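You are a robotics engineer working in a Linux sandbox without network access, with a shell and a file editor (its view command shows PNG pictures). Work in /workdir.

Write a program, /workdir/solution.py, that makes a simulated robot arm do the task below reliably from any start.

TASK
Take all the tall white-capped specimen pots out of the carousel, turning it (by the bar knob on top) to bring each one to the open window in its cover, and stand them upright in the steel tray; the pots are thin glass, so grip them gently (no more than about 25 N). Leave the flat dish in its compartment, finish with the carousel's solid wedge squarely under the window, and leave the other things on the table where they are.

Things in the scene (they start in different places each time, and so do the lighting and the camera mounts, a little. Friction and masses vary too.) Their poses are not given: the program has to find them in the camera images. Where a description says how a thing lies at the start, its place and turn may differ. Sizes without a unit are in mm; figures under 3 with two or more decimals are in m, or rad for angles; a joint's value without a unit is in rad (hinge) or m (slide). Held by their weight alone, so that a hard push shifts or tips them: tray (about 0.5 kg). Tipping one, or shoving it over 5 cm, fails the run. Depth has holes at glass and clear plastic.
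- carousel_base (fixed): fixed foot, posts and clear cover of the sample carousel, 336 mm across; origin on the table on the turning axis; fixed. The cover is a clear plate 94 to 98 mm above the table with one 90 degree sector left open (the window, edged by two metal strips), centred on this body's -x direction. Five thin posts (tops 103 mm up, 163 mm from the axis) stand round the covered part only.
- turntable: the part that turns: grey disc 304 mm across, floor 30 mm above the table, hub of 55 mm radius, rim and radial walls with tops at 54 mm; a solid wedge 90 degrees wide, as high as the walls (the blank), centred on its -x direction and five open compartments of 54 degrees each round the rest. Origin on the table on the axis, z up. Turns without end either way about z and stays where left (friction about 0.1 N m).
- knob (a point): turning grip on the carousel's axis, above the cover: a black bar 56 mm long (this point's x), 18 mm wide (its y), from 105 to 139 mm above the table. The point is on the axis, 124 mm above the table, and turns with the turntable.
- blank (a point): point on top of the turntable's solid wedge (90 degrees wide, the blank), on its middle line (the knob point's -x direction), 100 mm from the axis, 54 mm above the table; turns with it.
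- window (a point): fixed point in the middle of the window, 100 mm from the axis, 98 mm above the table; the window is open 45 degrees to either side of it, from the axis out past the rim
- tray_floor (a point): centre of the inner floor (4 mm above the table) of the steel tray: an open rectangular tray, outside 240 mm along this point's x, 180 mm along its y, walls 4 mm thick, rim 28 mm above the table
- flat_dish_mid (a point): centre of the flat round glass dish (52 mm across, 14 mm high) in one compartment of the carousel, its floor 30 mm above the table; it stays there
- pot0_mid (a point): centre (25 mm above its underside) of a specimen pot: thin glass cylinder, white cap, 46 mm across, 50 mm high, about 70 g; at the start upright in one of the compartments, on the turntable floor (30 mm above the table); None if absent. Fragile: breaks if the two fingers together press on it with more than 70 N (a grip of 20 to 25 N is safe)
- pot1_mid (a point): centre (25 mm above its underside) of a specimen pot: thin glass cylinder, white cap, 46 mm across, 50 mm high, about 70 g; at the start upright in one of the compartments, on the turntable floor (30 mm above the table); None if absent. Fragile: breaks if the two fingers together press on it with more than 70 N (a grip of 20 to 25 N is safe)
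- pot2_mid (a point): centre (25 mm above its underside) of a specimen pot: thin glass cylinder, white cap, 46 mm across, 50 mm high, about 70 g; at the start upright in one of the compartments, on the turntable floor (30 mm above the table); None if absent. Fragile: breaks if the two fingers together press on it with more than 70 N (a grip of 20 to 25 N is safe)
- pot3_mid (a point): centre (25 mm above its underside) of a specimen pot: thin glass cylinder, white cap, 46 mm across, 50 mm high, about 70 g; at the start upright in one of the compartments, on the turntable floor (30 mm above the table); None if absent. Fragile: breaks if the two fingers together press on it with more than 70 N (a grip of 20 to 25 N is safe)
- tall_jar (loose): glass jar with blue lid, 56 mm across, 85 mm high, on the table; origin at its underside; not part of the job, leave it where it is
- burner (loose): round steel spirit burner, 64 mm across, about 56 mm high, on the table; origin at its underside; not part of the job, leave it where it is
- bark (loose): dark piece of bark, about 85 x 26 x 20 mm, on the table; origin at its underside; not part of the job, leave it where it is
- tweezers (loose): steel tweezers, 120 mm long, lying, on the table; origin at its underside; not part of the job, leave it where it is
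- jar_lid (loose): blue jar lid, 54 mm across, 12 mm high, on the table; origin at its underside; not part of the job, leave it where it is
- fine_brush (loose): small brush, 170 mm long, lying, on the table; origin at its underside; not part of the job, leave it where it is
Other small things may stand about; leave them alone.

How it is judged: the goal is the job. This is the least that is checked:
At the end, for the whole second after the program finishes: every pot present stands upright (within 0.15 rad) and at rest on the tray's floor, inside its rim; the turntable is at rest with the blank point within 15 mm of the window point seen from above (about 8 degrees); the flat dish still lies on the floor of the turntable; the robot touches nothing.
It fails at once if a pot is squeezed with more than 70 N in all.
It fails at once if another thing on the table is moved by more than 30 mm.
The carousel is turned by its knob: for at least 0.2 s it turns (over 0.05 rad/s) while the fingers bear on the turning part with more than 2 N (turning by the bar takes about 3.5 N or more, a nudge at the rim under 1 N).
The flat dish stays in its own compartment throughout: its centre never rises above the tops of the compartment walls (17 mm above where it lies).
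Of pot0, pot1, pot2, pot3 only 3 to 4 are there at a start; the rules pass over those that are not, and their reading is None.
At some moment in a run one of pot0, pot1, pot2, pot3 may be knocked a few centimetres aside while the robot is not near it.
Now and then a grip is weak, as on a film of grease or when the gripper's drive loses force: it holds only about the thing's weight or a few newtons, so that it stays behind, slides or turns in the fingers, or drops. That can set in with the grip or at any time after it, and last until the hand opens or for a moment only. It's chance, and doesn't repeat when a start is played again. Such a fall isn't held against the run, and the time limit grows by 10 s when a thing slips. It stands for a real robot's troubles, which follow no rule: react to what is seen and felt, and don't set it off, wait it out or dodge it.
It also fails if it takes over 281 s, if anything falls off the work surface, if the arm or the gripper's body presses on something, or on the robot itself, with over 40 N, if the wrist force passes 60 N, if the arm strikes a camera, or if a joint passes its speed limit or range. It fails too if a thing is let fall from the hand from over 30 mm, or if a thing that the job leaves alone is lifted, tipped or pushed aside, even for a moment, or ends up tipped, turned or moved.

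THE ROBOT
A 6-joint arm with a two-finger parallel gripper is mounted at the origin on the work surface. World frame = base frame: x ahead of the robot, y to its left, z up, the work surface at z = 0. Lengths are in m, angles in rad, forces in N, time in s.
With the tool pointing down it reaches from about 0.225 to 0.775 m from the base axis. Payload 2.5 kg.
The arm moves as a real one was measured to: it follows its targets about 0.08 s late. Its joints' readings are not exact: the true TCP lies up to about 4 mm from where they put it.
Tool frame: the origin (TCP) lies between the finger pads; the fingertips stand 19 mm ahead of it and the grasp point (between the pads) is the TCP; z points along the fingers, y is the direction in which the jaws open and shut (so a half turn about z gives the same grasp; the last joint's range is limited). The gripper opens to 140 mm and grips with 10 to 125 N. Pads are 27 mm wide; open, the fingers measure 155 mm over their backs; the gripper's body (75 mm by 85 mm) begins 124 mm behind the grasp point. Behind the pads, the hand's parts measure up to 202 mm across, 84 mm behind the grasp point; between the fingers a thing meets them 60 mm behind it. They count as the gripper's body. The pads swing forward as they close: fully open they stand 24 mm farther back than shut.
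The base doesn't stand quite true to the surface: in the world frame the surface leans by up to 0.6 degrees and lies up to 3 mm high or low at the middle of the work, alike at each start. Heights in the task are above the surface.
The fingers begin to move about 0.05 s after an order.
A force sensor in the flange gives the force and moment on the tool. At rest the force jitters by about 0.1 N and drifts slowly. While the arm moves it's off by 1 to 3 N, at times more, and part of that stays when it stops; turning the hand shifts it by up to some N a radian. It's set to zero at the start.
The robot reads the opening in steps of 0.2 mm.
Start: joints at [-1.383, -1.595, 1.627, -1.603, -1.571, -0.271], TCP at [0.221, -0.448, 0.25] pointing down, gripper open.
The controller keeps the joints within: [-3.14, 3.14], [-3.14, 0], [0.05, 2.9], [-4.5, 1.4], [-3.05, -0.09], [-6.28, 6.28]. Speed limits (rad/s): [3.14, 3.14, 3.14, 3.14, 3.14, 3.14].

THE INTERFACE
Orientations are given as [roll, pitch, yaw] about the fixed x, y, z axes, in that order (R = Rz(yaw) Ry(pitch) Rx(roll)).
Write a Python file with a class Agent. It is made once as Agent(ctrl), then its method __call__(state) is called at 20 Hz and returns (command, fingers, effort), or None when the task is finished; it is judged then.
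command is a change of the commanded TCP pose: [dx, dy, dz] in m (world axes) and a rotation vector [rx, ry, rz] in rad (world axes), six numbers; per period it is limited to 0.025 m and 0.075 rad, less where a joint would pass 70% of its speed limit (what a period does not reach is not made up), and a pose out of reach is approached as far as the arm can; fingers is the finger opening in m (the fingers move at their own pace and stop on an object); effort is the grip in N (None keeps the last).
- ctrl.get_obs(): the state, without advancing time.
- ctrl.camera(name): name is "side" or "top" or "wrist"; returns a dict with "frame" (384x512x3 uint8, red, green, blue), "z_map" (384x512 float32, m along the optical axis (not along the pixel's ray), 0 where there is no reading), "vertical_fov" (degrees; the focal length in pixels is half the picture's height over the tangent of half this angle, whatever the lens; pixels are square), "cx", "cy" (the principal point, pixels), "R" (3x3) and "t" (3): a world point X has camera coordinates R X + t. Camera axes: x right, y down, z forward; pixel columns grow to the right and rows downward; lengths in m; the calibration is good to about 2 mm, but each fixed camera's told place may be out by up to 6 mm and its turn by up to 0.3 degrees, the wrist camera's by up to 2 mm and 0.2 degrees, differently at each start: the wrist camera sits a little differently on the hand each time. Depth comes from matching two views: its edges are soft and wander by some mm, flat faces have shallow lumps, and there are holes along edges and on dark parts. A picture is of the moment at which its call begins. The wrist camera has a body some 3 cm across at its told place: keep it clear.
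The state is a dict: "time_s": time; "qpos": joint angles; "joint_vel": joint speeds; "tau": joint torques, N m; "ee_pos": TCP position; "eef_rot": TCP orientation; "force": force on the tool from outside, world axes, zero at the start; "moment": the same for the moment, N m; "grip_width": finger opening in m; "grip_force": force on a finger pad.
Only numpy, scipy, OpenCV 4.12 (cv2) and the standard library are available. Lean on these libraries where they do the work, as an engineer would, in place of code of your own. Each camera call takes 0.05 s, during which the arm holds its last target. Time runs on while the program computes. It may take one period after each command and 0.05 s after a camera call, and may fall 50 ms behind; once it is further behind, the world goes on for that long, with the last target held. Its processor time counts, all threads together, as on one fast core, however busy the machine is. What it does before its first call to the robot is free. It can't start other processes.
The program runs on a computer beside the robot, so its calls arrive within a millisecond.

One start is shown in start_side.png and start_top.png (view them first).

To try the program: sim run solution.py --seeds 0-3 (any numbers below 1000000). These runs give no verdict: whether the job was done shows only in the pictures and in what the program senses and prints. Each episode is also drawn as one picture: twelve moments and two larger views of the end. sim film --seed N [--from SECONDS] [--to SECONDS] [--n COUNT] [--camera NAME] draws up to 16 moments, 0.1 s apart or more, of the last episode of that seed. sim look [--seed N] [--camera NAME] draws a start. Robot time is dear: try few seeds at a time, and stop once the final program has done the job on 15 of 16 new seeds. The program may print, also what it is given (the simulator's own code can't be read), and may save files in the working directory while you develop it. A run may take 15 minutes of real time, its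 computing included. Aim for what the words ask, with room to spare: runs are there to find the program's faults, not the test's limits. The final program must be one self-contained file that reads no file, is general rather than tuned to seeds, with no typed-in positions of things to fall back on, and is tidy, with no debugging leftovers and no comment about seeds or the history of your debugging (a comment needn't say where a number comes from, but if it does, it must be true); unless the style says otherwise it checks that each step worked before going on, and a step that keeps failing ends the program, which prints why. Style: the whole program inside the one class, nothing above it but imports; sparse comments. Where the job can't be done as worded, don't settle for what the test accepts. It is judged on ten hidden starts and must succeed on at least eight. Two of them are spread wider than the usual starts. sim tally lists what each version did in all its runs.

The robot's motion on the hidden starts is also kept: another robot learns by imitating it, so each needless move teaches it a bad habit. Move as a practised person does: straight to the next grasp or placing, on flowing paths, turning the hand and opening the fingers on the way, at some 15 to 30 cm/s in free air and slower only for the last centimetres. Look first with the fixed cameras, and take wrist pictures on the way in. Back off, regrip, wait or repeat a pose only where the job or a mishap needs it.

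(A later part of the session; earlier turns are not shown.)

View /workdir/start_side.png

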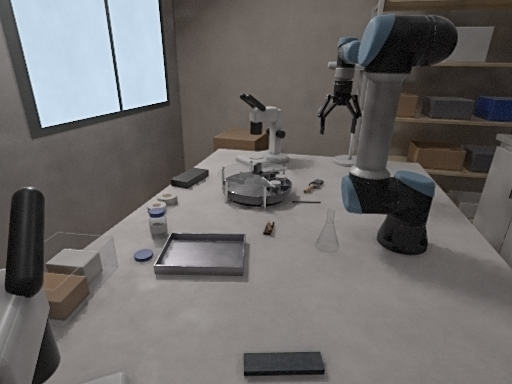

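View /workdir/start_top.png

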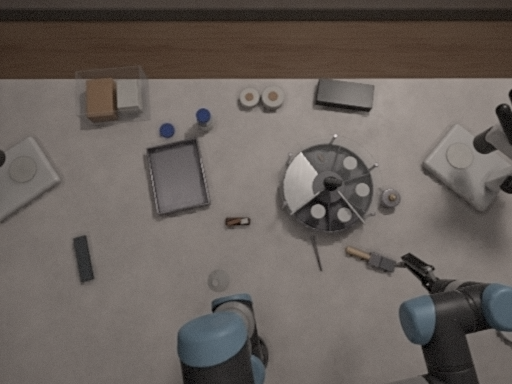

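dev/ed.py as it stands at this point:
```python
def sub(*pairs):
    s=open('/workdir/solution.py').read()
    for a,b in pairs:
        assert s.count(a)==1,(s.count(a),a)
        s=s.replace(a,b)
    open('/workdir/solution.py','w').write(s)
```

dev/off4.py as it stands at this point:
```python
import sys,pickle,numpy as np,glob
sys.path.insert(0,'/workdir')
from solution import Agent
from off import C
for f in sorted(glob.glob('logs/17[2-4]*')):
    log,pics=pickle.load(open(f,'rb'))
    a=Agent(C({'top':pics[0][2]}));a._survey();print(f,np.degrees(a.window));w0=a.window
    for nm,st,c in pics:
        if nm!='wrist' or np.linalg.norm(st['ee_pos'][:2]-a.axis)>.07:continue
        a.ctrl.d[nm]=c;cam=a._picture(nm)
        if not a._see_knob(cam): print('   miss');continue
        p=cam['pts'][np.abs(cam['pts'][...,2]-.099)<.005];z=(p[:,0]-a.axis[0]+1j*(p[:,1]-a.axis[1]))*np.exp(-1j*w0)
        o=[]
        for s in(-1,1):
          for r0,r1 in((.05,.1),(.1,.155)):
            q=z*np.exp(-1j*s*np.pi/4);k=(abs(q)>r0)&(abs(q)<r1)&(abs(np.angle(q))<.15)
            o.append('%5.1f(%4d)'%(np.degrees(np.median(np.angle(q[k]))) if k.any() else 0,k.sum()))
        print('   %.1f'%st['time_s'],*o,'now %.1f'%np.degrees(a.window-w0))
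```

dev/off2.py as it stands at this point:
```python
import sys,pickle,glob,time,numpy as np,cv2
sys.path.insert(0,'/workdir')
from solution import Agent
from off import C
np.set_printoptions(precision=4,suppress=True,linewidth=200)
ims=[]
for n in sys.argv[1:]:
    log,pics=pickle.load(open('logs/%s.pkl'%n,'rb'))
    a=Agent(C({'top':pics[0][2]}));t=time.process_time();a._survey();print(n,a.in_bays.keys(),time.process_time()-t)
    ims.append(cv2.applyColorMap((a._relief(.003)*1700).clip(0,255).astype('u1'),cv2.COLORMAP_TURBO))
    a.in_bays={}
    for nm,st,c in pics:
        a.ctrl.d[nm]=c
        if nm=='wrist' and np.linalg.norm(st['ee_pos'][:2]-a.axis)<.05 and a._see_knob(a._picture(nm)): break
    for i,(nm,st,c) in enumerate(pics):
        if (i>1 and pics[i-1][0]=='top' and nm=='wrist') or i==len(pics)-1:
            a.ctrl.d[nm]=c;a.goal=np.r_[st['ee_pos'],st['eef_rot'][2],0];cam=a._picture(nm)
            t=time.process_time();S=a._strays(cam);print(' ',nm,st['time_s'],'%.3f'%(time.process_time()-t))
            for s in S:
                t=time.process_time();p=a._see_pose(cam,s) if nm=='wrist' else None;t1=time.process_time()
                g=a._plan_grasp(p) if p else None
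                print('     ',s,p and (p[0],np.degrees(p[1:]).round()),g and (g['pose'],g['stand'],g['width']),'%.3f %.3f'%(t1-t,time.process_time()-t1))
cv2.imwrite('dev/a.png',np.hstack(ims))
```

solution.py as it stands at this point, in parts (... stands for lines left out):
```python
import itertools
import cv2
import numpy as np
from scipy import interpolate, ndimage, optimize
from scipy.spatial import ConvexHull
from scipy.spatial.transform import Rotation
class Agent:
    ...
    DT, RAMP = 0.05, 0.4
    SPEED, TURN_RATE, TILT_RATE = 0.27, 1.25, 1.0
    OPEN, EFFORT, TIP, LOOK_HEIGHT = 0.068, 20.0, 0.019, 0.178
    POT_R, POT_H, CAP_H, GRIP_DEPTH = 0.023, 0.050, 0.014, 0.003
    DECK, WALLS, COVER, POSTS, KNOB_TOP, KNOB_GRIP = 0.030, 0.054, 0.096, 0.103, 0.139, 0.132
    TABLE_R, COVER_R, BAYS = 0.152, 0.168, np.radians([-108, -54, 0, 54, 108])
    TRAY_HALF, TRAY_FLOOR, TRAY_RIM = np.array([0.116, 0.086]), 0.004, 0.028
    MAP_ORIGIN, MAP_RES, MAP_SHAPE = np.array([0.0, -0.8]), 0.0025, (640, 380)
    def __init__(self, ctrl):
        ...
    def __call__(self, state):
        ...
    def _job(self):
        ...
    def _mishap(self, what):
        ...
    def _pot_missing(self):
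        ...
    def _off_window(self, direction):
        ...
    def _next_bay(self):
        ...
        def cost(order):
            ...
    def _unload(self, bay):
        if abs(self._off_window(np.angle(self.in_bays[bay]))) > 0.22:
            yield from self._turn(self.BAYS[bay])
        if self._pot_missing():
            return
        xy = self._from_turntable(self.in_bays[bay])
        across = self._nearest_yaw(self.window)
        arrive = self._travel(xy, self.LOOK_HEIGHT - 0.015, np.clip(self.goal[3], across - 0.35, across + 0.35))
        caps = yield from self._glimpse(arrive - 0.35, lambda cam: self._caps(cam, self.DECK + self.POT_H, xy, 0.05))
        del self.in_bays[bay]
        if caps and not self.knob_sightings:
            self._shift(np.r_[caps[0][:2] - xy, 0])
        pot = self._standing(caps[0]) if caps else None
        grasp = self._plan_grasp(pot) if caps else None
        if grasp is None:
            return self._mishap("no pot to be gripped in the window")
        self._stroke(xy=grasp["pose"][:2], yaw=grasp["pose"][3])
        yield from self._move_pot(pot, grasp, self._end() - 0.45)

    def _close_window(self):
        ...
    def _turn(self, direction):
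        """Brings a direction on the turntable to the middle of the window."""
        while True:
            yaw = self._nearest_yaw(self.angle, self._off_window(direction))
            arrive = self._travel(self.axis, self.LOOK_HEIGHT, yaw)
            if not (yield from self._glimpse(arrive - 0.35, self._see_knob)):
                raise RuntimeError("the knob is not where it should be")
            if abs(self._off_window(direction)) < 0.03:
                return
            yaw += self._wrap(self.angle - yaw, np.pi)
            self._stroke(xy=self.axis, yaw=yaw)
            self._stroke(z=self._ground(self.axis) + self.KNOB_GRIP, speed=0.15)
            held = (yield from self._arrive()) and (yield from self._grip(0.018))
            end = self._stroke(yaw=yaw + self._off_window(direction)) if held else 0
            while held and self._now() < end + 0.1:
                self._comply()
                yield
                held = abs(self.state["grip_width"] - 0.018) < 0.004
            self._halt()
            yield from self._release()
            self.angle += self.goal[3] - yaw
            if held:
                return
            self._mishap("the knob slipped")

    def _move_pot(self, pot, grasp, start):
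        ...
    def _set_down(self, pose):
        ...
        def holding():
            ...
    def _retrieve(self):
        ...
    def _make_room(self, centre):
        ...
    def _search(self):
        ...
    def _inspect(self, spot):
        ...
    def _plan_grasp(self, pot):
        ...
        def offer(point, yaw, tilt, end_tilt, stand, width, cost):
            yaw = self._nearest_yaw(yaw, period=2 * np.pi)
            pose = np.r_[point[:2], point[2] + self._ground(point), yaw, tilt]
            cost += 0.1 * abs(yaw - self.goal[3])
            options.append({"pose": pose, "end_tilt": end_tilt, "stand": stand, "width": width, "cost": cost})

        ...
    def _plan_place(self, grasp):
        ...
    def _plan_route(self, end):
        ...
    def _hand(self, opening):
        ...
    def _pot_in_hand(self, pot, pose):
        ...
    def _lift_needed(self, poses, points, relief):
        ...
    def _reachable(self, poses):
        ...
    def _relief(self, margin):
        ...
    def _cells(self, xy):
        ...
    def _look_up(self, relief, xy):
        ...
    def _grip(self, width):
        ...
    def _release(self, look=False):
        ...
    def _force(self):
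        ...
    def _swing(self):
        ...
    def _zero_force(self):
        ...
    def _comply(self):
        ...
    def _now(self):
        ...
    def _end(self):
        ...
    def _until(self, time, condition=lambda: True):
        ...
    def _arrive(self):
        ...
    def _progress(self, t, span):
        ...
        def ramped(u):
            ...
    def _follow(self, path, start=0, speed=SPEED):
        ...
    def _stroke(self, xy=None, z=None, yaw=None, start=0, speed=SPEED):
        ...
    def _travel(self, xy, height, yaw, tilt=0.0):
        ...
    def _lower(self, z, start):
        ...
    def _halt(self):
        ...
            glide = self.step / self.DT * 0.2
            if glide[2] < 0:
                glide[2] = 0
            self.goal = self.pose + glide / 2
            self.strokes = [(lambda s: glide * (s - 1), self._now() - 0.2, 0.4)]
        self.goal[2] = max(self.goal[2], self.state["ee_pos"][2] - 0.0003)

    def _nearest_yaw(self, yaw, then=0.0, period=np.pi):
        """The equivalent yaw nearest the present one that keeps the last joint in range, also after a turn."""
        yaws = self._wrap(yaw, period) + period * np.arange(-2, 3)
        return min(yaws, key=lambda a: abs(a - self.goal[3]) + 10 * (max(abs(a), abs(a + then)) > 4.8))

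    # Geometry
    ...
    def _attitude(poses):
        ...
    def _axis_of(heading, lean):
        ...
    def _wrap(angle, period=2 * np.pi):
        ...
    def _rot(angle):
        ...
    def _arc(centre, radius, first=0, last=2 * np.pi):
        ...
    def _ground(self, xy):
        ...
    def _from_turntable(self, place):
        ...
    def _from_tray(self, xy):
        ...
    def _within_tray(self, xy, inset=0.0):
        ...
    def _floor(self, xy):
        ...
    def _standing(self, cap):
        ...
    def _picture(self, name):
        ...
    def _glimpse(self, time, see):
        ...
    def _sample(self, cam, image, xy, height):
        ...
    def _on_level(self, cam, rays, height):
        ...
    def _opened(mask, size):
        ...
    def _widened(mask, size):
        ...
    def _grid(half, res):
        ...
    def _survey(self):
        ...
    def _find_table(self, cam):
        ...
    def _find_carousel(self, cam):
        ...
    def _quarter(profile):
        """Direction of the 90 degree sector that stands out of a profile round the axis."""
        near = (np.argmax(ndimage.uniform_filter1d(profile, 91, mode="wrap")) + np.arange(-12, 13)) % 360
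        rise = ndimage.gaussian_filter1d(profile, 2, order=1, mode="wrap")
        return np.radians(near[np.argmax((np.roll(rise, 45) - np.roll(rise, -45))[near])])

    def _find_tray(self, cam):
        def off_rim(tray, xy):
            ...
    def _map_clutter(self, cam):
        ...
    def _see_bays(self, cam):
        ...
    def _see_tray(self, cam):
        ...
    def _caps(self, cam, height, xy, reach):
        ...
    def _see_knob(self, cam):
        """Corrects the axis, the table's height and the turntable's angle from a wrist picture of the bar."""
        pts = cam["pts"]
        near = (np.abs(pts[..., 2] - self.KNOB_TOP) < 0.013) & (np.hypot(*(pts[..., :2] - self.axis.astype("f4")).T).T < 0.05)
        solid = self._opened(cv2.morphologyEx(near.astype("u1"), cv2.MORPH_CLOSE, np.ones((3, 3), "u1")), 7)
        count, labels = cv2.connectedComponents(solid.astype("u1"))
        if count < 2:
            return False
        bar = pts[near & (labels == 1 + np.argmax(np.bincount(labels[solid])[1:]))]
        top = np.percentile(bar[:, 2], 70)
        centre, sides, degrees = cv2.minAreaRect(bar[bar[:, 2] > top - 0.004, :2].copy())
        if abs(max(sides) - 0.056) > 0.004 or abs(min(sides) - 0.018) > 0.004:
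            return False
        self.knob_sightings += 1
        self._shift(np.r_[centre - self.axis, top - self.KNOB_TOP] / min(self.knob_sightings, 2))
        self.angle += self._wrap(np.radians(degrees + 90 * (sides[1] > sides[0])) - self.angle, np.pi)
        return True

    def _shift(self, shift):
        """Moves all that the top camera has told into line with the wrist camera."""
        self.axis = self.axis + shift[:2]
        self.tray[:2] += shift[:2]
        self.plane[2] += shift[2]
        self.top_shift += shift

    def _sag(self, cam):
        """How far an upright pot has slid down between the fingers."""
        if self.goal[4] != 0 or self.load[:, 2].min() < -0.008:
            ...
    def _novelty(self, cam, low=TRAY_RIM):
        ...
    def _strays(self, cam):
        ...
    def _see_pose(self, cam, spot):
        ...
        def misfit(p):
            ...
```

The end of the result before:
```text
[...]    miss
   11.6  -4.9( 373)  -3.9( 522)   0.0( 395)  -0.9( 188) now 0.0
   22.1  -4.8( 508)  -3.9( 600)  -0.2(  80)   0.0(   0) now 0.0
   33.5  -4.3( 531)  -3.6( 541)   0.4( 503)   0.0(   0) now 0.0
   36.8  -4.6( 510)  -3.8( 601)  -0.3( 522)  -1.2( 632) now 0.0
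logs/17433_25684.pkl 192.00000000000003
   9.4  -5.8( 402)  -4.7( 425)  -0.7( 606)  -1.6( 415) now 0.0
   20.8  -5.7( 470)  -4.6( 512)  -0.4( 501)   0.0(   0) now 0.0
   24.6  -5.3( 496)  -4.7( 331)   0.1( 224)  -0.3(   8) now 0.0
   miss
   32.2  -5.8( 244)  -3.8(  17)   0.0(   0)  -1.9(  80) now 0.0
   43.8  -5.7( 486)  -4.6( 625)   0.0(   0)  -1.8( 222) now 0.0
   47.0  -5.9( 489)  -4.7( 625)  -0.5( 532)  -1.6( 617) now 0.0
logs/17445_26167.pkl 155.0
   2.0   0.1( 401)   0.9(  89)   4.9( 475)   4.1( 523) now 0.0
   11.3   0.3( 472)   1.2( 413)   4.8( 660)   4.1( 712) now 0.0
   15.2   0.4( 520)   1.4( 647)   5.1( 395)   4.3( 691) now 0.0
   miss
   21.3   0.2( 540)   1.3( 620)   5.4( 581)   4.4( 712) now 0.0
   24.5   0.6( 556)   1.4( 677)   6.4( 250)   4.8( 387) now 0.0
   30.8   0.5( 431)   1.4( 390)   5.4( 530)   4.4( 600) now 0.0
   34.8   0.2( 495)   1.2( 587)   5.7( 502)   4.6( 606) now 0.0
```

```bash
cd /workdir; cat > dev/e7.py <<'E'
from ed import sub
sub(('''        return np.radians(near[np.argmax((np.roll(rise, 45) - np.roll(rise, -45))[near])])
''','''        return np.radians(near[np.argmax(rise[(near - 45) % 360])] + near[np.argmin(rise[(near + 45) % 360])]) / 2
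'''),
('''        near = (np.argmax(ndimage.uniform_filter1d(profile, 91, mode="wrap")) + np.arange(-12, 13)) % 360
''','''        near = np.argmax(ndimage.uniform_filter1d(profile, 91, mode="wrap")) + np.arange(-12, 13)
'''),
('''(sides[1] > sides[0])) - self.angle, np.pi)
        return True
''','''(sides[1] > sides[0])) - self.angle, np.pi)
        self._see_window(cam)
        return True

    def _see_window(self, cam):
        """Corrects the window's direction from its strips, whose middles lie 3 mm outside its edges."""
        x, y = ((cam["pts"][np.abs(cam["pts"][..., 2] - self.COVER - 0.003) < 0.005, :2] - self.axis) @ self._rot(self.window)).T
        radius = np.hypot(x, y) + 1e-6
        off = np.arctan2(y, x) - np.sign(y) * (np.pi / 4 + 0.003 / radius)
        off = off[(np.abs(off) < 0.15) & (radius > 0.08) & (radius < 0.155)]
        if len(off) > 300:
            self.window += np.median(off)
'''),
("self._nearest_yaw(self.angle, self._off_window(direction))","self._nearest_yaw(self.angle, np.pi, 3.7, self._off_window(direction))"),
("self._nearest_yaw(self.window)","self._nearest_yaw(self.window, np.pi, 5.3)"),
("self._nearest_yaw(yaw, period=2 * np.pi)","self._nearest_yaw(yaw, 2 * np.pi, 5.2)"),
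("def _nearest_yaw(self, yaw, then=0.0, period=np.pi):","def _nearest_yaw(self, yaw, period, limit, then=0.0):"),
("The equivalent yaw nearest the present one that keeps the last joint in range, also after a turn.","The equivalent yaw nearest the present one that stays within a limit, also after a further turn."),
("> 4.8))","> limit))"),
)
E
python3 dev/e7.py; python3 dev/off4.py | grep -v miss | awk '/logs/{n=0} n++<3'; python3 dev/off2.py 16248_13656 >/dev/null; cat solution.py; awk 'length>120' solution.py | wc -l
```

```text
logs/17291_18557.pkl 171.5
   8.2  -2.5( 399)  -1.5( 403)   2.1( 537)   1.2( 461) now -0.2
   17.9  -3.0( 402)  -1.6( 373)   2.6( 587)   1.7(  93) now -0.2
logs/17291_18559.pkl 172.5
   1.9  -3.7(  87)   6.5(   1)   2.1( 474)   1.2( 556) now -0.1
   5.5  -5.3(  27)   7.5(   2)   2.3( 584)   1.3( 598) now -0.0
logs/17291_18561.pkl 156.0
   1.9  -1.7( 416)  -1.1( 386)   2.1( 401)   1.3( 372) now 0.1
   11.7  -2.1( 481)  -1.1( 584)   2.8( 450)   1.8(  81) now 0.2
logs/17291_18562.pkl 155.0
   2.4  -3.3( 255)  -2.0(  95)   2.2( 372)   1.1( 383) now -0.4
   11.8  -2.9( 282)  -1.7( 547)   2.0( 403)   0.0(   0) now -0.4
logs/17392_23763.pkl 181.5
   1.6  -3.1( 364)  -2.1(  67)   1.8( 452)   1.2( 105) now -0.4
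   4.2  -2.8( 478)  -1.7( 505)   1.8( 503)   1.1( 441) now -0.3
logs/17419_25010.pkl 157.0
   1.8  -2.9( 383)  -1.9( 433)   2.3( 353)   1.2( 324) now -0.4
   4.4  -2.9( 510)  -2.0( 522)   2.5(  76)   0.6( 201) now -0.6
logs/17433_25684.pkl 189.0
   9.4  -2.8( 409)  -1.7( 425)   2.3( 606)   1.4( 415) now -0.2
   20.8  -2.8( 481)  -1.6( 512)   2.6( 501)   0.0(   0) now -0.3
logs/17445_26167.pkl 157.5
   2.0  -2.4( 401)  -1.6(  89)   2.4( 475)   1.6( 523) now 0.2
   11.3  -2.2( 472)  -1.3( 413)   2.3( 660)   1.6( 712) now 0.2
import itertools

import cv2
import numpy as np
from scipy import interpolate, ndimage, optimize
from scipy.spatial import ConvexHull
from scipy.spatial.transform import Rotation


class Agent:
    """Empties the specimen carousel into the tray, then closes its window with the blank.

    A hand pose is [x, y, z, yaw, tilt] in the world, and the hand's path is a sum of overlapping
    smooth strokes. Heights of things are above the table. A pot is (centre, heading, lean): its
    axis leans from upright, cap first, towards the heading.
    """

    DT, RAMP = 0.05, 0.4
    SPEED, TURN_RATE, TILT_RATE = 0.27, 1.25, 1.0
    OPEN, EFFORT, TIP, LOOK_HEIGHT = 0.068, 20.0, 0.019, 0.178
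    POT_R, POT_H, CAP_H, GRIP_DEPTH = 0.023, 0.050, 0.014, 0.003
    DECK, WALLS, COVER, POSTS, KNOB_TOP, KNOB_GRIP = 0.030, 0.054, 0.096, 0.103, 0.139, 0.132
    TABLE_R, COVER_R, BAYS = 0.152, 0.168, np.radians([-108, -54, 0, 54, 108])
    TRAY_HALF, TRAY_FLOOR, TRAY_RIM = np.array([0.116, 0.086]), 0.004, 0.028
    MAP_ORIGIN, MAP_RES, MAP_SHAPE = np.array([0.0, -0.8]), 0.0025, (640, 380)

    def __init__(self, ctrl):
        cv2.setNumThreads(1)
        self.ctrl = ctrl
        self.pose, self.strokes, self.tick = None, [], 0
        self.fingers, self.load = 0.14, np.zeros((0, 3))
        self.plane, self.top_shift, self.knob_sightings = np.zeros(3), np.zeros(3), 0
        self.bias_fit, self.tare = np.array([0j, 0.05]), np.zeros(3)
        self.in_bays, self.in_tray, self.keep_off, self.mishaps = {}, [], [], 0
        self.job = self._job()

    def __call__(self, state):
        self.state = state
        if self.pose is None:
            self.home = np.r_[state["ee_pos"], state["eef_rot"][2], 0.0]
            self.pose, self.goal = self.home.copy(), self.home.copy()
        try:
            next(self.job)
        except StopIteration:
            print(f"Done: {len(self.in_tray)} pots in the tray, blank {np.degrees(self._off_window(np.pi)):.1f} deg off")
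            return None
        except RuntimeError as reason:
            print(f"Stopped: {reason}")
            return None
        self.tick += 1
        self.strokes = [s for s in self.strokes if self._now() < s[1] + s[2]]
        pose = self.goal + sum(rest(self._progress(self._now() - t0, span)) for rest, t0, span in self.strokes)
        turn = (self._attitude(pose) * self._attitude(self.pose).inv()).as_rotvec()
        self.step, self.pose = pose - self.pose, pose
        return np.r_[self.step[:3], turn], self.fingers, self.EFFORT

    # The job

    def _job(self):
        self._survey()
        while True:
            if self._pot_missing():
                yield from self._retrieve()
            elif self.in_bays:
                yield from self._unload(self._next_bay())
            elif (yield from self._close_window()):
                return

    def _mishap(self, what):
        self.mishaps += 1
        if self.mishaps > 10:
            raise RuntimeError(f"too many mishaps, the last: {what}")
        print(f"{self.state['time_s']:.1f} s: {what}")

    def _pot_missing(self):
        return len(self.in_bays) + len(self.in_tray) < self.total

    def _off_window(self, direction):
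        return self._wrap(self.window - self.angle - direction)

    def _next_bay(self):
        """First bay of the shortest round of turns that ends with the blank in the window."""
        def cost(order):
            first = abs(self._off_window(np.angle(self.in_bays[order[0]])))
            return first + 2 * (first > 0.22) + np.abs(self._wrap(np.diff([*self.BAYS[list(order)], np.pi]))).sum()

        return min(itertools.permutations(self.in_bays), key=cost)[0]

    def _unload(self, bay):
        if abs(self._off_window(np.angle(self.in_bays[bay]))) > 0.22:
            yield from self._turn(self.BAYS[bay])
        if self._pot_missing():
            return
        xy = self._from_turntable(self.in_bays[bay])
        across = self._nearest_yaw(self.window, np.pi, 5.3)
        arrive = self._travel(xy, self.LOOK_HEIGHT - 0.015, np.clip(self.goal[3], across - 0.35, across + 0.35))
        caps = yield from self._glimpse(arrive - 0.35, lambda cam: self._caps(cam, self.DECK + self.POT_H, xy, 0.05))
        del self.in_bays[bay]
        if caps and not self.knob_sightings:
            self._shift(np.r_[caps[0][:2] - xy, 0])
        pot = self._standing(caps[0]) if caps else None
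        grasp = self._plan_grasp(pot) if caps else None
        if grasp is None:
            return self._mishap("no pot to be gripped in the window")
        self._stroke(xy=grasp["pose"][:2], yaw=grasp["pose"][3])
        yield from self._move_pot(pot, grasp, self._end() - 0.45)

    def _close_window(self):
        yield from self._turn(np.pi)
        risen = self._stroke(z=self._ground(self.axis) + self.LOOK_HEIGHT + 0.01)
        if not (yield from self._glimpse(risen, self._see_knob)) or abs(self._off_window(np.pi)) > 0.05:
            self._mishap("the blank is not seen square under the window")
            return False
        self._see_tray(self._picture("top"))
        return not self._pot_missing()

    def _turn(self, direction):
        """Brings a direction on the turntable to the middle of the window."""
        while True:
            yaw = self._nearest_yaw(self.angle, np.pi, 3.7, self._off_window(direction))
            arrive = self._travel(self.axis, self.LOOK_HEIGHT, yaw)
            if not (yield from self._glimpse(arrive - 0.35, self._see_knob)):
                raise RuntimeError("the knob is not where it should be")
            if abs(self._off_window(direction)) < 0.03:
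                return
            yaw += self._wrap(self.angle - yaw, np.pi)
            self._stroke(xy=self.axis, yaw=yaw)
            self._stroke(z=self._ground(self.axis) + self.KNOB_GRIP, speed=0.15)
            held = (yield from self._arrive()) and (yield from self._grip(0.018))
            end = self._stroke(yaw=yaw + self._off_window(direction)) if held else 0
            while held and self._now() < end + 0.1:
                self._comply()
                yield
                held = abs(self.state["grip_width"] - 0.018) < 0.004
            self._halt()
            yield from self._release()
            self.angle += self.goal[3] - yaw
            if held:
                return
            self._mishap("the knob slipped")

    def _move_pot(self, pot, grasp, start):
        """From above the grasp: takes the pot and sets it down."""
        self._lower(grasp["pose"][2], start)
        held = (yield from self._arrive()) and (yield from self._grip(grasp["width"]))
        self.in_tray = [xy for xy in self.in_tray if np.linalg.norm(xy - pot[0][:2]) > 0.03]
        if not held:
            yield from self._release()
            return self._mishap("the grip missed the pot")
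        self.load = self._pot_in_hand(pot, grasp["pose"])
        pose = self._plan_place(grasp)
        if pose is None:
            self.load = self.load[:0]
            yield from self._release()
            raise RuntimeError("no room to set the pot down")
        placed = yield from self._set_down(pose)
        spot = (pose[:3] + self._attitude(pose).apply(self.load.mean(0)))[:2]
        self.load = self.load[:0]
        if not placed:
            self._halt()
            self._mishap("the pot slipped out of the fingers")
        elif grasp["stand"]:
            self.in_tray.append(spot)
        yield from self._release(look=placed)

    def _set_down(self, pose):
        width = self.state["grip_width"]

        def holding():
            return self.state["grip_width"] > width - (0.006 if self.state["grip_force"] > 0.1 else 0.0005)

        height = pose[2] - self._ground(pose)
        arrive = self._travel(pose[:2], height + 0.035, pose[3], pose[4])
        if not (yield from self._until(arrive - 0.4, holding)):
            return False
        z = height + self._sag(self._picture("wrist")) + self._ground(pose)
        self._zero_force()
        if (yield from self._until(self._lower(z + 0.0015, arrive - 0.25), lambda: holding() and self._force()[2] < 10)):
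            self._zero_force()
            while holding() and self._force()[2] < 2.5 and self.goal[2] > z - 0.008:
                self.goal[2] -= 0.0005
                yield
        self._halt()
        return holding()

    # Pots that have got away

    def _retrieve(self):
        cam, spot = yield from self._search()
        if not self._pot_missing():
            return
        caps = self._caps(cam, spot[2], spot[:2], 0.02) if cam else []
        pot = self._standing(caps[0]) if caps else (yield from self._inspect(spot))
        if pot is None:
            return self._mishap("cannot make out how the pot lies") if self._pot_missing() else None
        centre, _, lean = pot
        print(f"Found a pot at {np.round(centre, 3)}, leaning {np.degrees(lean):.0f} deg")
        grasp = self._plan_grasp(pot)
        self.keep_off = [centre]
        if grasp is None:
            self._mishap("no room for the fingers round the pot")
            yield from self._make_room(centre)
        else:
            pose = grasp["pose"]
            arrive = self._travel(pose[:2], centre[2] + 0.06, pose[3], pose[4])
            self.keep_off = []
            yield from self._move_pot(pot, grasp, arrive - 0.2)
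        self.keep_off = []

    def _make_room(self, centre):
        """Turns a pot in the carousel to the middle of the window, or takes away its neighbour in the tray."""
        place = complex(*(centre[:2] - self.axis)) * np.exp(-1j * self.angle)
        if abs(place) < self.TABLE_R and centre[2] < self.WALLS + 0.01:
            yield from self._turn(np.angle(place))
            self._travel(self._from_turntable(place), self.LOOK_HEIGHT, self.goal[3])
            return
        self.in_tray.sort(key=lambda xy: np.linalg.norm(xy - centre[:2]))
        for index, xy in enumerate(list(self.in_tray)):
            del self.in_tray[index]
            pot = self._standing(np.r_[xy, self.TRAY_FLOOR + self.POT_H])
            grasp = self._plan_grasp(pot) if np.linalg.norm(xy - centre[:2]) < 0.075 else None
            if grasp:
                arrive = self._travel(xy, 0.1, grasp["pose"][3])
                yield from self._move_pot(pot, grasp, arrive - 0.2)
                self._travel(centre[:2], self.LOOK_HEIGHT, self.goal[3])
                return
            self.in_tray.insert(index, xy)
        raise RuntimeError("a pot lies where the fingers cannot get at it")

    def _search(self):
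        """Looks from where the hand is, then from higher up, then with the arm out of the way."""
        here = self.goal[:2].copy()
        for xy, height in ((here, 0.14), (here, 0.3), (self.home[:2], 0.3)):
            self._travel(xy, max(height, self.goal[2] - self._ground(xy)), self.goal[3])
            yield from self._until(self._end() + 0.1)
            for name in ("wrist", "top"):
                cam = self._picture(name)
                self._see_tray(cam)
                spots = self._strays(cam)
                if spots or not self._pot_missing():
                    return cam if name == "wrist" else None, spots[0] if spots else None
        raise RuntimeError("a pot is missing and nowhere to be seen")

    def _inspect(self, spot):
        """Holds the camera over the pot until it lies still, and returns how it lies."""
        last = None
        for _ in range(12):
            views = [np.r_[spot[:2] - self._rot(a) @ [0.045, 0], a] for a in self.goal[3] + np.pi * np.array([0, -0.5, 0.5, -1, 1])]
            view = min(views, key=lambda v: not (0.24 < np.hypot(*v[:2]) < 0.76 and abs(v[2]) < 5))
            if np.linalg.norm(view - self.goal[[0, 1, 3]]) > 0.015:
                yield from self._until(self._travel(view[:2], max(spot[2] + 0.09, 0.165), view[2]))
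            yield from self._until(self._now() + 0.2)
            cam = self._picture("wrist")
            self._see_tray(cam)
            spots = self._strays(cam)
            if not spots or not self._pot_missing():
                return None
            spot = min(spots, key=lambda s: np.linalg.norm(s[:2] - spot[:2]))
            if last is not None and np.linalg.norm(spot - last) < 0.002:
                return self._see_pose(cam, spot)
            last = spot
        return None

    # Planning against the relief

    def _plan_grasp(self, pot):
        """The handiest grasp with room for the hand, and the tilt at which it stands or lays the pot."""
        centre, heading, lean = pot
        options = []

        def offer(point, yaw, tilt, end_tilt, stand, width, cost):
            yaw = self._nearest_yaw(yaw, 2 * np.pi, 5.2)
            pose = np.r_[point[:2], point[2] + self._ground(point), yaw, tilt]
            cost += 0.1 * abs(yaw - self.goal[3])
            options.append({"pose": pose, "end_tilt": end_tilt, "stand": stand, "width": width, "cost": cost})

        across, quarter = 2 * self.POT_R, np.pi / 4
        if lean == 0:
            for yaw in self.goal[3] + np.radians(np.arange(-90, 91, 15)):
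                offer(centre + [0, 0, self.POT_H / 2 - self.GRIP_DEPTH], yaw, 0, 0, True, across, 0)
        elif lean > 3 * quarter:
            for yaw, side in itertools.product(np.radians(np.arange(0, 360, 20)), (-1, 1)):
                offer(centre + [0, 0, 0.006], yaw, side * quarter, -side * quarter, False, across, 0)
        else:
            neck = centre + 0.008 * self._axis_of(heading, lean)
            for side, yaw in ((1, heading), (-1, heading + np.pi)):
                for less, rise in itertools.product((0, 0.2), (0.005, 0.011)):
                    tilt = lean / 2 - less
                    offer(neck + [0, 0, rise], yaw, side * tilt, side * (tilt - lean), True, across, 2 * less + 30 * rise)
< truncated lines 314-632 >
..., np.ones((size, size), "u1")) > 0

    @staticmethod
    def _widened(mask, size):
        return cv2.dilate(mask.astype("u1"), np.ones((size, size), "u1")) > 0

    @staticmethod
    def _grid(half, res):
        return np.dstack(np.meshgrid(*[np.arange(-round(half / res), round(half / res) + 1) * res] * 2))

    # The first look, with the top camera

    def _survey(self):
        cam = self._picture("top")
        self._find_table(cam)
        self._find_carousel(cam)
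        self._find_tray(cam)
        self._map_clutter(cam)
        self.total = 0
        self._see_bays(cam)
        if self.total not in (3, 4):
            raise RuntimeError(f"{self.total} pots are seen in the carousel instead of three or four")

    def _find_table(self, cam):
        pts = cam["pts"][::3, ::3].reshape(-1, 3)
        pts = pts[(np.abs(pts - [0.48, 0, 0]) < [0.28, 0.5, 0.03]).all(1)]
        design, flat = np.c_[pts[:, :2], np.ones(len(pts))], slice(None)
        for band in (0.010, 0.005, 0.004, 0.004):
            self.plane = np.linalg.lstsq(design[flat], pts[flat, 2], rcond=None)[0]
            flat = np.abs(pts[:, 2] - design @ self.plane) < band
        cam["pts"][..., 2] -= self._ground(cam["pts"])

    def _find_carousel(self, cam):
        """The clear cover is a hole in the depth picture: a disc less the window."""
        outlines = cv2.findContours(self._opened(cam["hole"], 5).astype("u1"), cv2.RETR_EXTERNAL, cv2.CHAIN_APPROX_NONE)[0]
        for outline in sorted(outlines, key=cv2.contourArea, reverse=True)[:4]:
            edge = self._on_level(cam, cam["rays"][outline[:, 0, 1], outline[:, 0, 0]], self.COVER)
            fit = optimize.least_squares(lambda c: np.linalg.norm(edge - c, axis=1) - self.COVER_R + 0.002,
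                                         cv2.minEnclosingCircle(edge.astype("f4"))[0], loss="cauchy", f_scale=0.002)
            if np.mean(np.abs(fit.fun) < 0.006) > 0.3 and np.ptp(edge, axis=0).min() > 0.25:
                break
        else:
            raise RuntimeError("the carousel is not in sight")
        self.axis = fit.x
        angles = np.radians(np.arange(360))
        rings = self.axis + np.linspace(0.062, 0.144, 28)[:, None, None] * np.c_[np.cos(angles), np.sin(angles)]
        self.window = self._quarter(1 - self._sample(cam, cam["hole"], rings, self.COVER).mean(0))
        shade = np.percentile(self._sample(cam, cam["gray"], rings, self.WALLS), 20, axis=0)
        self.angle = self._quarter(np.log(shade + 1)) + np.pi

    @staticmethod
    def _quarter(profile):
        """Direction of the 90 degree sector that stands out of a profile round the axis."""
        near = np.argmax(ndimage.uniform_filter1d(profile, 91, mode="wrap")) + np.arange(-12, 13)
        rise = ndimage.gaussian_filter1d(profile, 2, order=1, mode="wrap")
        return np.radians(near[np.argmax(rise[(near - 45) % 360])] + near[np.argmin(rise[(near + 45) % 360])]) / 2

    def _find_tray(self, cam):
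        def off_rim(tray, xy):
            return (np.abs((xy - tray[:2]) @ self._rot(tray[2])) - self.TRAY_HALF - 0.002).max(-1)

        xy = np.dstack(np.meshgrid(np.arange(0.05, 0.95, 0.005), np.arange(-0.75, 0.75, 0.005)))
        raised = np.nan_to_num(self._sample(cam, cam["pts"][..., 2], xy, 0.02)).clip(0, 0.015)
        cell, matches = self._grid(0.16, 0.005), []
        for angle in np.radians(np.arange(0, 180, 4)):
            beyond = off_rim(np.r_[0, 0, angle], cell)
            pattern, near = np.exp(-(beyond / 0.006) ** 2), beyond < 0.02
            pattern -= pattern.sum() * near / near.sum()
            _, score, _, (u, v) = cv2.minMaxLoc(cv2.matchTemplate(raised, pattern.astype("f4"), cv2.TM_CCORR))
            matches.append((score, *xy[v + len(cell) // 2, u + len(cell) // 2], angle))
        guess = np.array(max(matches)[1:])
        rim = cam["pts"][np.abs(cam["pts"][..., 2] - 0.022) < 0.012][:, :2]
        rim = rim[np.abs(off_rim(guess, rim)) < 0.012]
        if len(rim) < 200:
            raise RuntimeError("the tray is not in sight")
        self.tray = optimize.least_squares(off_rim, guess, args=(rim,), loss="soft_l1", f_scale=0.003).x

    def _map_clutter(self, cam):
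        """Heights of the things to be left alone, with guesses for thin things, unseen ground and glass."""
        pts, gray = cam["pts"], cv2.blur(cam["gray"], (2, 2))
        arm = self._widened(pts[..., 2] > 0.17, 11)
        solid = self._opened((pts[..., 2] > 0.007) | cam["hole"], 3) & ~cam["hole"] & ~arm
        thin = (np.abs(gray / (cv2.medianBlur(gray, 15) + 1.0) - 1) > 0.12) & (np.abs(pts[..., 2]) < 0.01)
        glass = self._opened(cam["hole"] & ~arm, 5)
        glass[glass] = np.linalg.norm(self._on_level(cam, cam["rays"][glass], self.COVER) - self.axis, axis=1) > self.COVER_R + 0.012
        things = pts[solid]
        for mask, level, height in ((thin, 0, 0.007), (arm, 0.03, 0.06), (glass, 0.03, 0.135)):
            things = np.r_[things, np.c_[self._on_level(cam, cam["rays"][mask], level), np.full(mask.sum(), height)]]
        things = things[(np.linalg.norm(things[:, :2] - self.axis, axis=1) > self.COVER_R + 0.012)
                        & ~self._within_tray(things[:, :2], -0.016)]
        cells, heights = self._cells(things[:, :2]), np.zeros(self.MAP_SHAPE, "f4")
        np.maximum.at(heights, (cells[:, 1], cells[:, 0]), things[:, 2].astype("f4"))
        self.clutter = cv2.dilate(heights, np.ones((3, 3), "u1"))

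    # Later looks

    def _see_bays(self, cam):
        """Notes the white caps under the cover, as complex places in the turntable's frame."""
        cell = self._grid(0.16, 0.002)
        xy, height = self.axis + cell @ self._rot(self.angle).T, self.DECK + self.POT_H
        shade = cv2.blur(np.log(np.nan_to_num(self._sample(cam, cam["gray"], xy, height)) + 1), (3, 3))
        spokes = self._arc(0, 1)[1::3] / 0.002
        steps = [np.subtract(*[np.roll(shade, np.rint(r * s).astype(int), (0, 1)) for r in (0.018, 0.028)]) for s in spokes]
        contrast = np.sort(steps, axis=0)[2:7].mean(0)
        contrast[self._widened(self._sample(cam, cam["pts"][..., 2] > 0.2, xy, height) > 0, 33)] = 0
        places = cell[..., 0] + 1j * cell[..., 1]
        for bay, middle in enumerate(self.BAYS):
            inside = (np.abs(np.angle(places) - middle) < 0.32) & (np.abs(np.abs(places) - 0.103) < 0.028)
            if contrast[inside].max() > 0.23:
                self.in_bays[bay] = places[inside][np.argmax(contrast[inside])]
        self.total = max(self.total, min(len(self.in_bays) + len(self.in_tray), 4))

    def _see_tray(self, cam):
        """Notes the pots that stand in the tray, keeping those the arm hides."""
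        height = self.TRAY_FLOOR + self.POT_H
        caps = self._caps(cam, height, self.tray[:2], 0.15)
        seen = [cap[:2] for cap in caps if self._within_tray(cap[:2], 0.008) and cap[2] < height + 0.008]
        hidden = [xy for xy in self.in_tray if all(np.linalg.norm(xy - other) > 0.03 for other in seen)
                  and self._sample(cam, cam["pts"][..., 2] > 0.1, xy + self._grid(0.035, 0.005), height).any()]
        self.in_tray = seen + hidden

    def _caps(self, cam, height, xy, reach):
        """Top centres of the upright pots near a place, nearest first."""
        res, band = 0.0015, 0.011
        grid = xy + self._grid(reach + 0.03, res)
        flat = np.abs(cam["pts"][..., 2] - height) < band
        flat = cv2.morphologyEx(flat.astype("u1"), cv2.MORPH_CLOSE, np.ones((3, 3), "u1"))
        flat = self._opened(self._sample(cam, flat, grid, height) > 0.5, 5)
        room = cv2.distanceTransform(np.pad(flat, 1).astype("u1"), cv2.DIST_L2, 5)[1:-1, 1:-1] * res
        peaks = []
        while room.max() > 0.013:
            peaks.append(grid[np.unravel_index(room.argmax(), room.shape)])
            room[np.linalg.norm(grid - peaks[-1], axis=2) < 0.032] = 0
        surface, eye, caps = grid[flat], cam["eye"] - [0, 0, self._ground(cam["eye"])], []
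        distances = np.array([np.linalg.norm(surface - peak, axis=1) for peak in peaks])
        for distance in distances:
            own = surface[(distance < 0.035) & (distance == distances.min(0))]
            centre, radius = cv2.minEnclosingCircle(own.astype("f4"))
            top = self._sample(cam, cam["pts"][..., 2], centre + self._grid(0.012, 0.002), height)
            top = top[np.abs(top - height) < band]
            if 0.018 < radius < 0.030 and len(top) and np.linalg.norm(centre - xy) < reach:
                caps.append(eye + (np.r_[centre, height] - eye) * (eye[2] - np.median(top)) / (eye[2] - height))
        return sorted(caps, key=lambda cap: np.linalg.norm(cap[:2] - xy))

    def _see_knob(self, cam):
        """Corrects the axis, the table's height and the turntable's angle from a wrist picture of the bar."""
        pts = cam["pts"]
        near = (np.abs(pts[..., 2] - self.KNOB_TOP) < 0.013) & (np.hypot(*(pts[..., :2] - self.axis.astype("f4")).T).T < 0.05)
        solid = self._opened(cv2.morphologyEx(near.astype("u1"), cv2.MORPH_CLOSE, np.ones((3, 3), "u1")), 7)
        count, labels = cv2.connectedComponents(solid.astype("u1"))
        if count < 2:
            return False
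        bar = pts[near & (labels == 1 + np.argmax(np.bincount(labels[solid])[1:]))]
        top = np.percentile(bar[:, 2], 70)
        centre, sides, degrees = cv2.minAreaRect(bar[bar[:, 2] > top - 0.004, :2].copy())
        if abs(max(sides) - 0.056) > 0.004 or abs(min(sides) - 0.018) > 0.004:
            return False
        self.knob_sightings += 1
        self._shift(np.r_[centre - self.axis, top - self.KNOB_TOP] / min(self.knob_sightings, 2))
        self.angle += self._wrap(np.radians(degrees + 90 * (sides[1] > sides[0])) - self.angle, np.pi)
        self._see_window(cam)
        return True

    def _see_window(self, cam):
        """Corrects the window's direction from its strips, whose middles lie 3 mm outside its edges."""
        x, y = ((cam["pts"][np.abs(cam["pts"][..., 2] - self.COVER - 0.003) < 0.005, :2] - self.axis) @ self._rot(self.window)).T
        radius = np.hypot(x, y) + 1e-6
        off = np.arctan2(y, x) - np.sign(y) * (np.pi / 4 + 0.003 / radius)
        off = off[(np.abs(off) < 0.15) & (radius > 0.08) & (radius < 0.155)]
        if len(off) > 300:
            self.window += np.median(off)

    def _shift(self, shift):
        """Moves all that the top camera has told into line with the wrist camera."""
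        self.axis = self.axis + shift[:2]
        self.tray[:2] += shift[:2]
        self.plane[2] += shift[2]
        self.top_shift += shift

    def _sag(self, cam):
        """How far an upright pot has slid down between the fingers."""
        if self.goal[4] != 0 or self.load[:, 2].min() < -0.008:
            return 0.0
        tcp, pts = self.state["ee_pos"], cam["pts"][::2, ::2].reshape(-1, 3)
        cap = pts[np.linalg.norm(pts[:, :2] - tcp[:2], axis=1) < 0.015, 2] + self._ground(tcp) - tcp[2]
        cap = cap[np.abs(cap + 0.005) < 0.025]
        return np.clip(-self.load[:, 2].min() - np.median(cap), 0, 0.02) if len(cap) > 30 else 0.0

    def _novelty(self, cam, low=TRAY_RIM):
        """Masks of the solid and of the glass that are not in the relief; glass counts only over low ground."""
        pts, relief = cam["pts"], self._relief(0.005)
        hand = self._widened(pts[..., 2] > min(self.goal[2] - 0.025, 0.17), 9)
        solid = ~hand & (pts[..., 2] > 0.034)
        solid[solid] = pts[solid][:, 2] > self._look_up(relief, pts[solid][:, :2]) + 0.008
        glass = cam["hole"] & ~hand
        rays = cam["rays"][glass]
        glass[glass] = np.all([self._look_up(relief, self._on_level(cam, rays, h)) < max(h - 0.01, low + 0.001)
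                               for h in (0.005, 0.025, 0.05, 0.075, 0.1, 0.13)], axis=0)
        broad = self._opened(solid | glass, 3)
        return solid & broad, glass & broad

    def _strays(self, cam):
        """[x, y, top height] of each new thing as large as a pot, nearest the hand first."""
        solid, glass = self._novelty(cam)
        count, labels = cv2.connectedComponents(self._widened(solid | glass, 5).astype("u1"))
        spots = []
        for label in range(1, count):
            if np.count_nonzero(labels == label) < 80:
                continue
            pts = cam["pts"][solid & (labels == label)]
            top = np.percentile(pts[:, 2], 80) if len(pts) > 15 else self.POT_H
            xy = self._on_level(cam, cam["rays"][(solid | glass) & (labels == label)], top - 0.01)
            area = cv2.contourArea(cv2.convexHull(xy.astype("f4")))
            if 3e-4 < area < 6e-3 and min(cv2.minAreaRect(xy.astype("f4"))[1]) > 0.009 and 0.2 < np.hypot(*xy.mean(0)) < 0.8:
                spots.append(np.r_[xy.mean(0), top, area < 1e-3])
        return [s[:3] for s in sorted(spots, key=lambda s: s[3] + np.linalg.norm(s[:2] - self.goal[:2]))]

    def _see_pose(self, cam, spot):
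        """Fits a pot to the cap's surface, with the glass telling which way it points."""
        caps = self._caps(cam, spot[2], spot[:2], 0.02)
        if caps:
            return self._standing(caps[0])
        solid, glass = self._novelty(cam, self.WALLS if spot[2] > self.WALLS + 0.01 else self.TRAY_RIM)
        cap = cam["pts"][solid & cam["neutral"]].astype(float)
        cap = cap[np.linalg.norm(cap[:, :2] - spot[:2], axis=1) < 0.045]
        glass = self._on_level(cam, cam["rays"][glass], spot[2] - 0.015)
        glass = glass[np.linalg.norm(glass - spot[:2], axis=1) < 0.042]
        if len(glass) < 100:
            return None
        if len(cap) < 100 or max(cv2.minAreaRect(cap[:, :2].astype("f4"))[1]) < 0.032:
            centre, radius = cv2.minEnclosingCircle(glass.astype("f4"))
            inverted = np.r_[centre, self.POT_H / 2 + self._floor(np.array(centre))], 0.0, np.pi
            return inverted if abs(radius - self.POT_R) < 0.007 else None
        cap, glass = cap[::len(cap) // 300 + 1], glass.mean(0)

        def misfit(p):
            axis = self._axis_of(*p[3:])
            along = (cap - p[:3]) @ axis
            radial = np.linalg.norm(cap - p[:3] - along[:, None] * axis, axis=1)
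            outside = np.maximum(radial - self.POT_R, np.abs(along - (self.POT_H - self.CAP_H) / 2) - self.CAP_H / 2)
            return np.r_[outside, 0.5 * (p[:2] - self.CAP_H / 2 * axis[:2] - glass)]

        heading = np.angle(complex(*(cap[:, :2].mean(0) - glass)))
        fits = [optimize.least_squares(misfit, [*spot[:2], spot[2] - self.POT_R, heading, lean], loss="soft_l1",
                                       f_scale=0.001, x_scale=[0.02] * 3 + [1, 1], max_nfev=25) for lean in (0.7, np.pi / 2)]
        fit = min(fits, key=lambda f: f.cost)
        lowest = fit.x[2] - self.POT_R * abs(np.sin(fit.x[4])) - self.POT_H / 2 * abs(np.cos(fit.x[4]))
        if np.median(np.abs(fit.fun)) > 0.002 or not 0.1 < fit.x[4] < 2.3 or lowest < -0.006:
            return None
        return fit.x[:3], fit.x[3], np.pi / 2 if abs(fit.x[4] - np.pi / 2) < 0.15 else fit.x[4]
19
```

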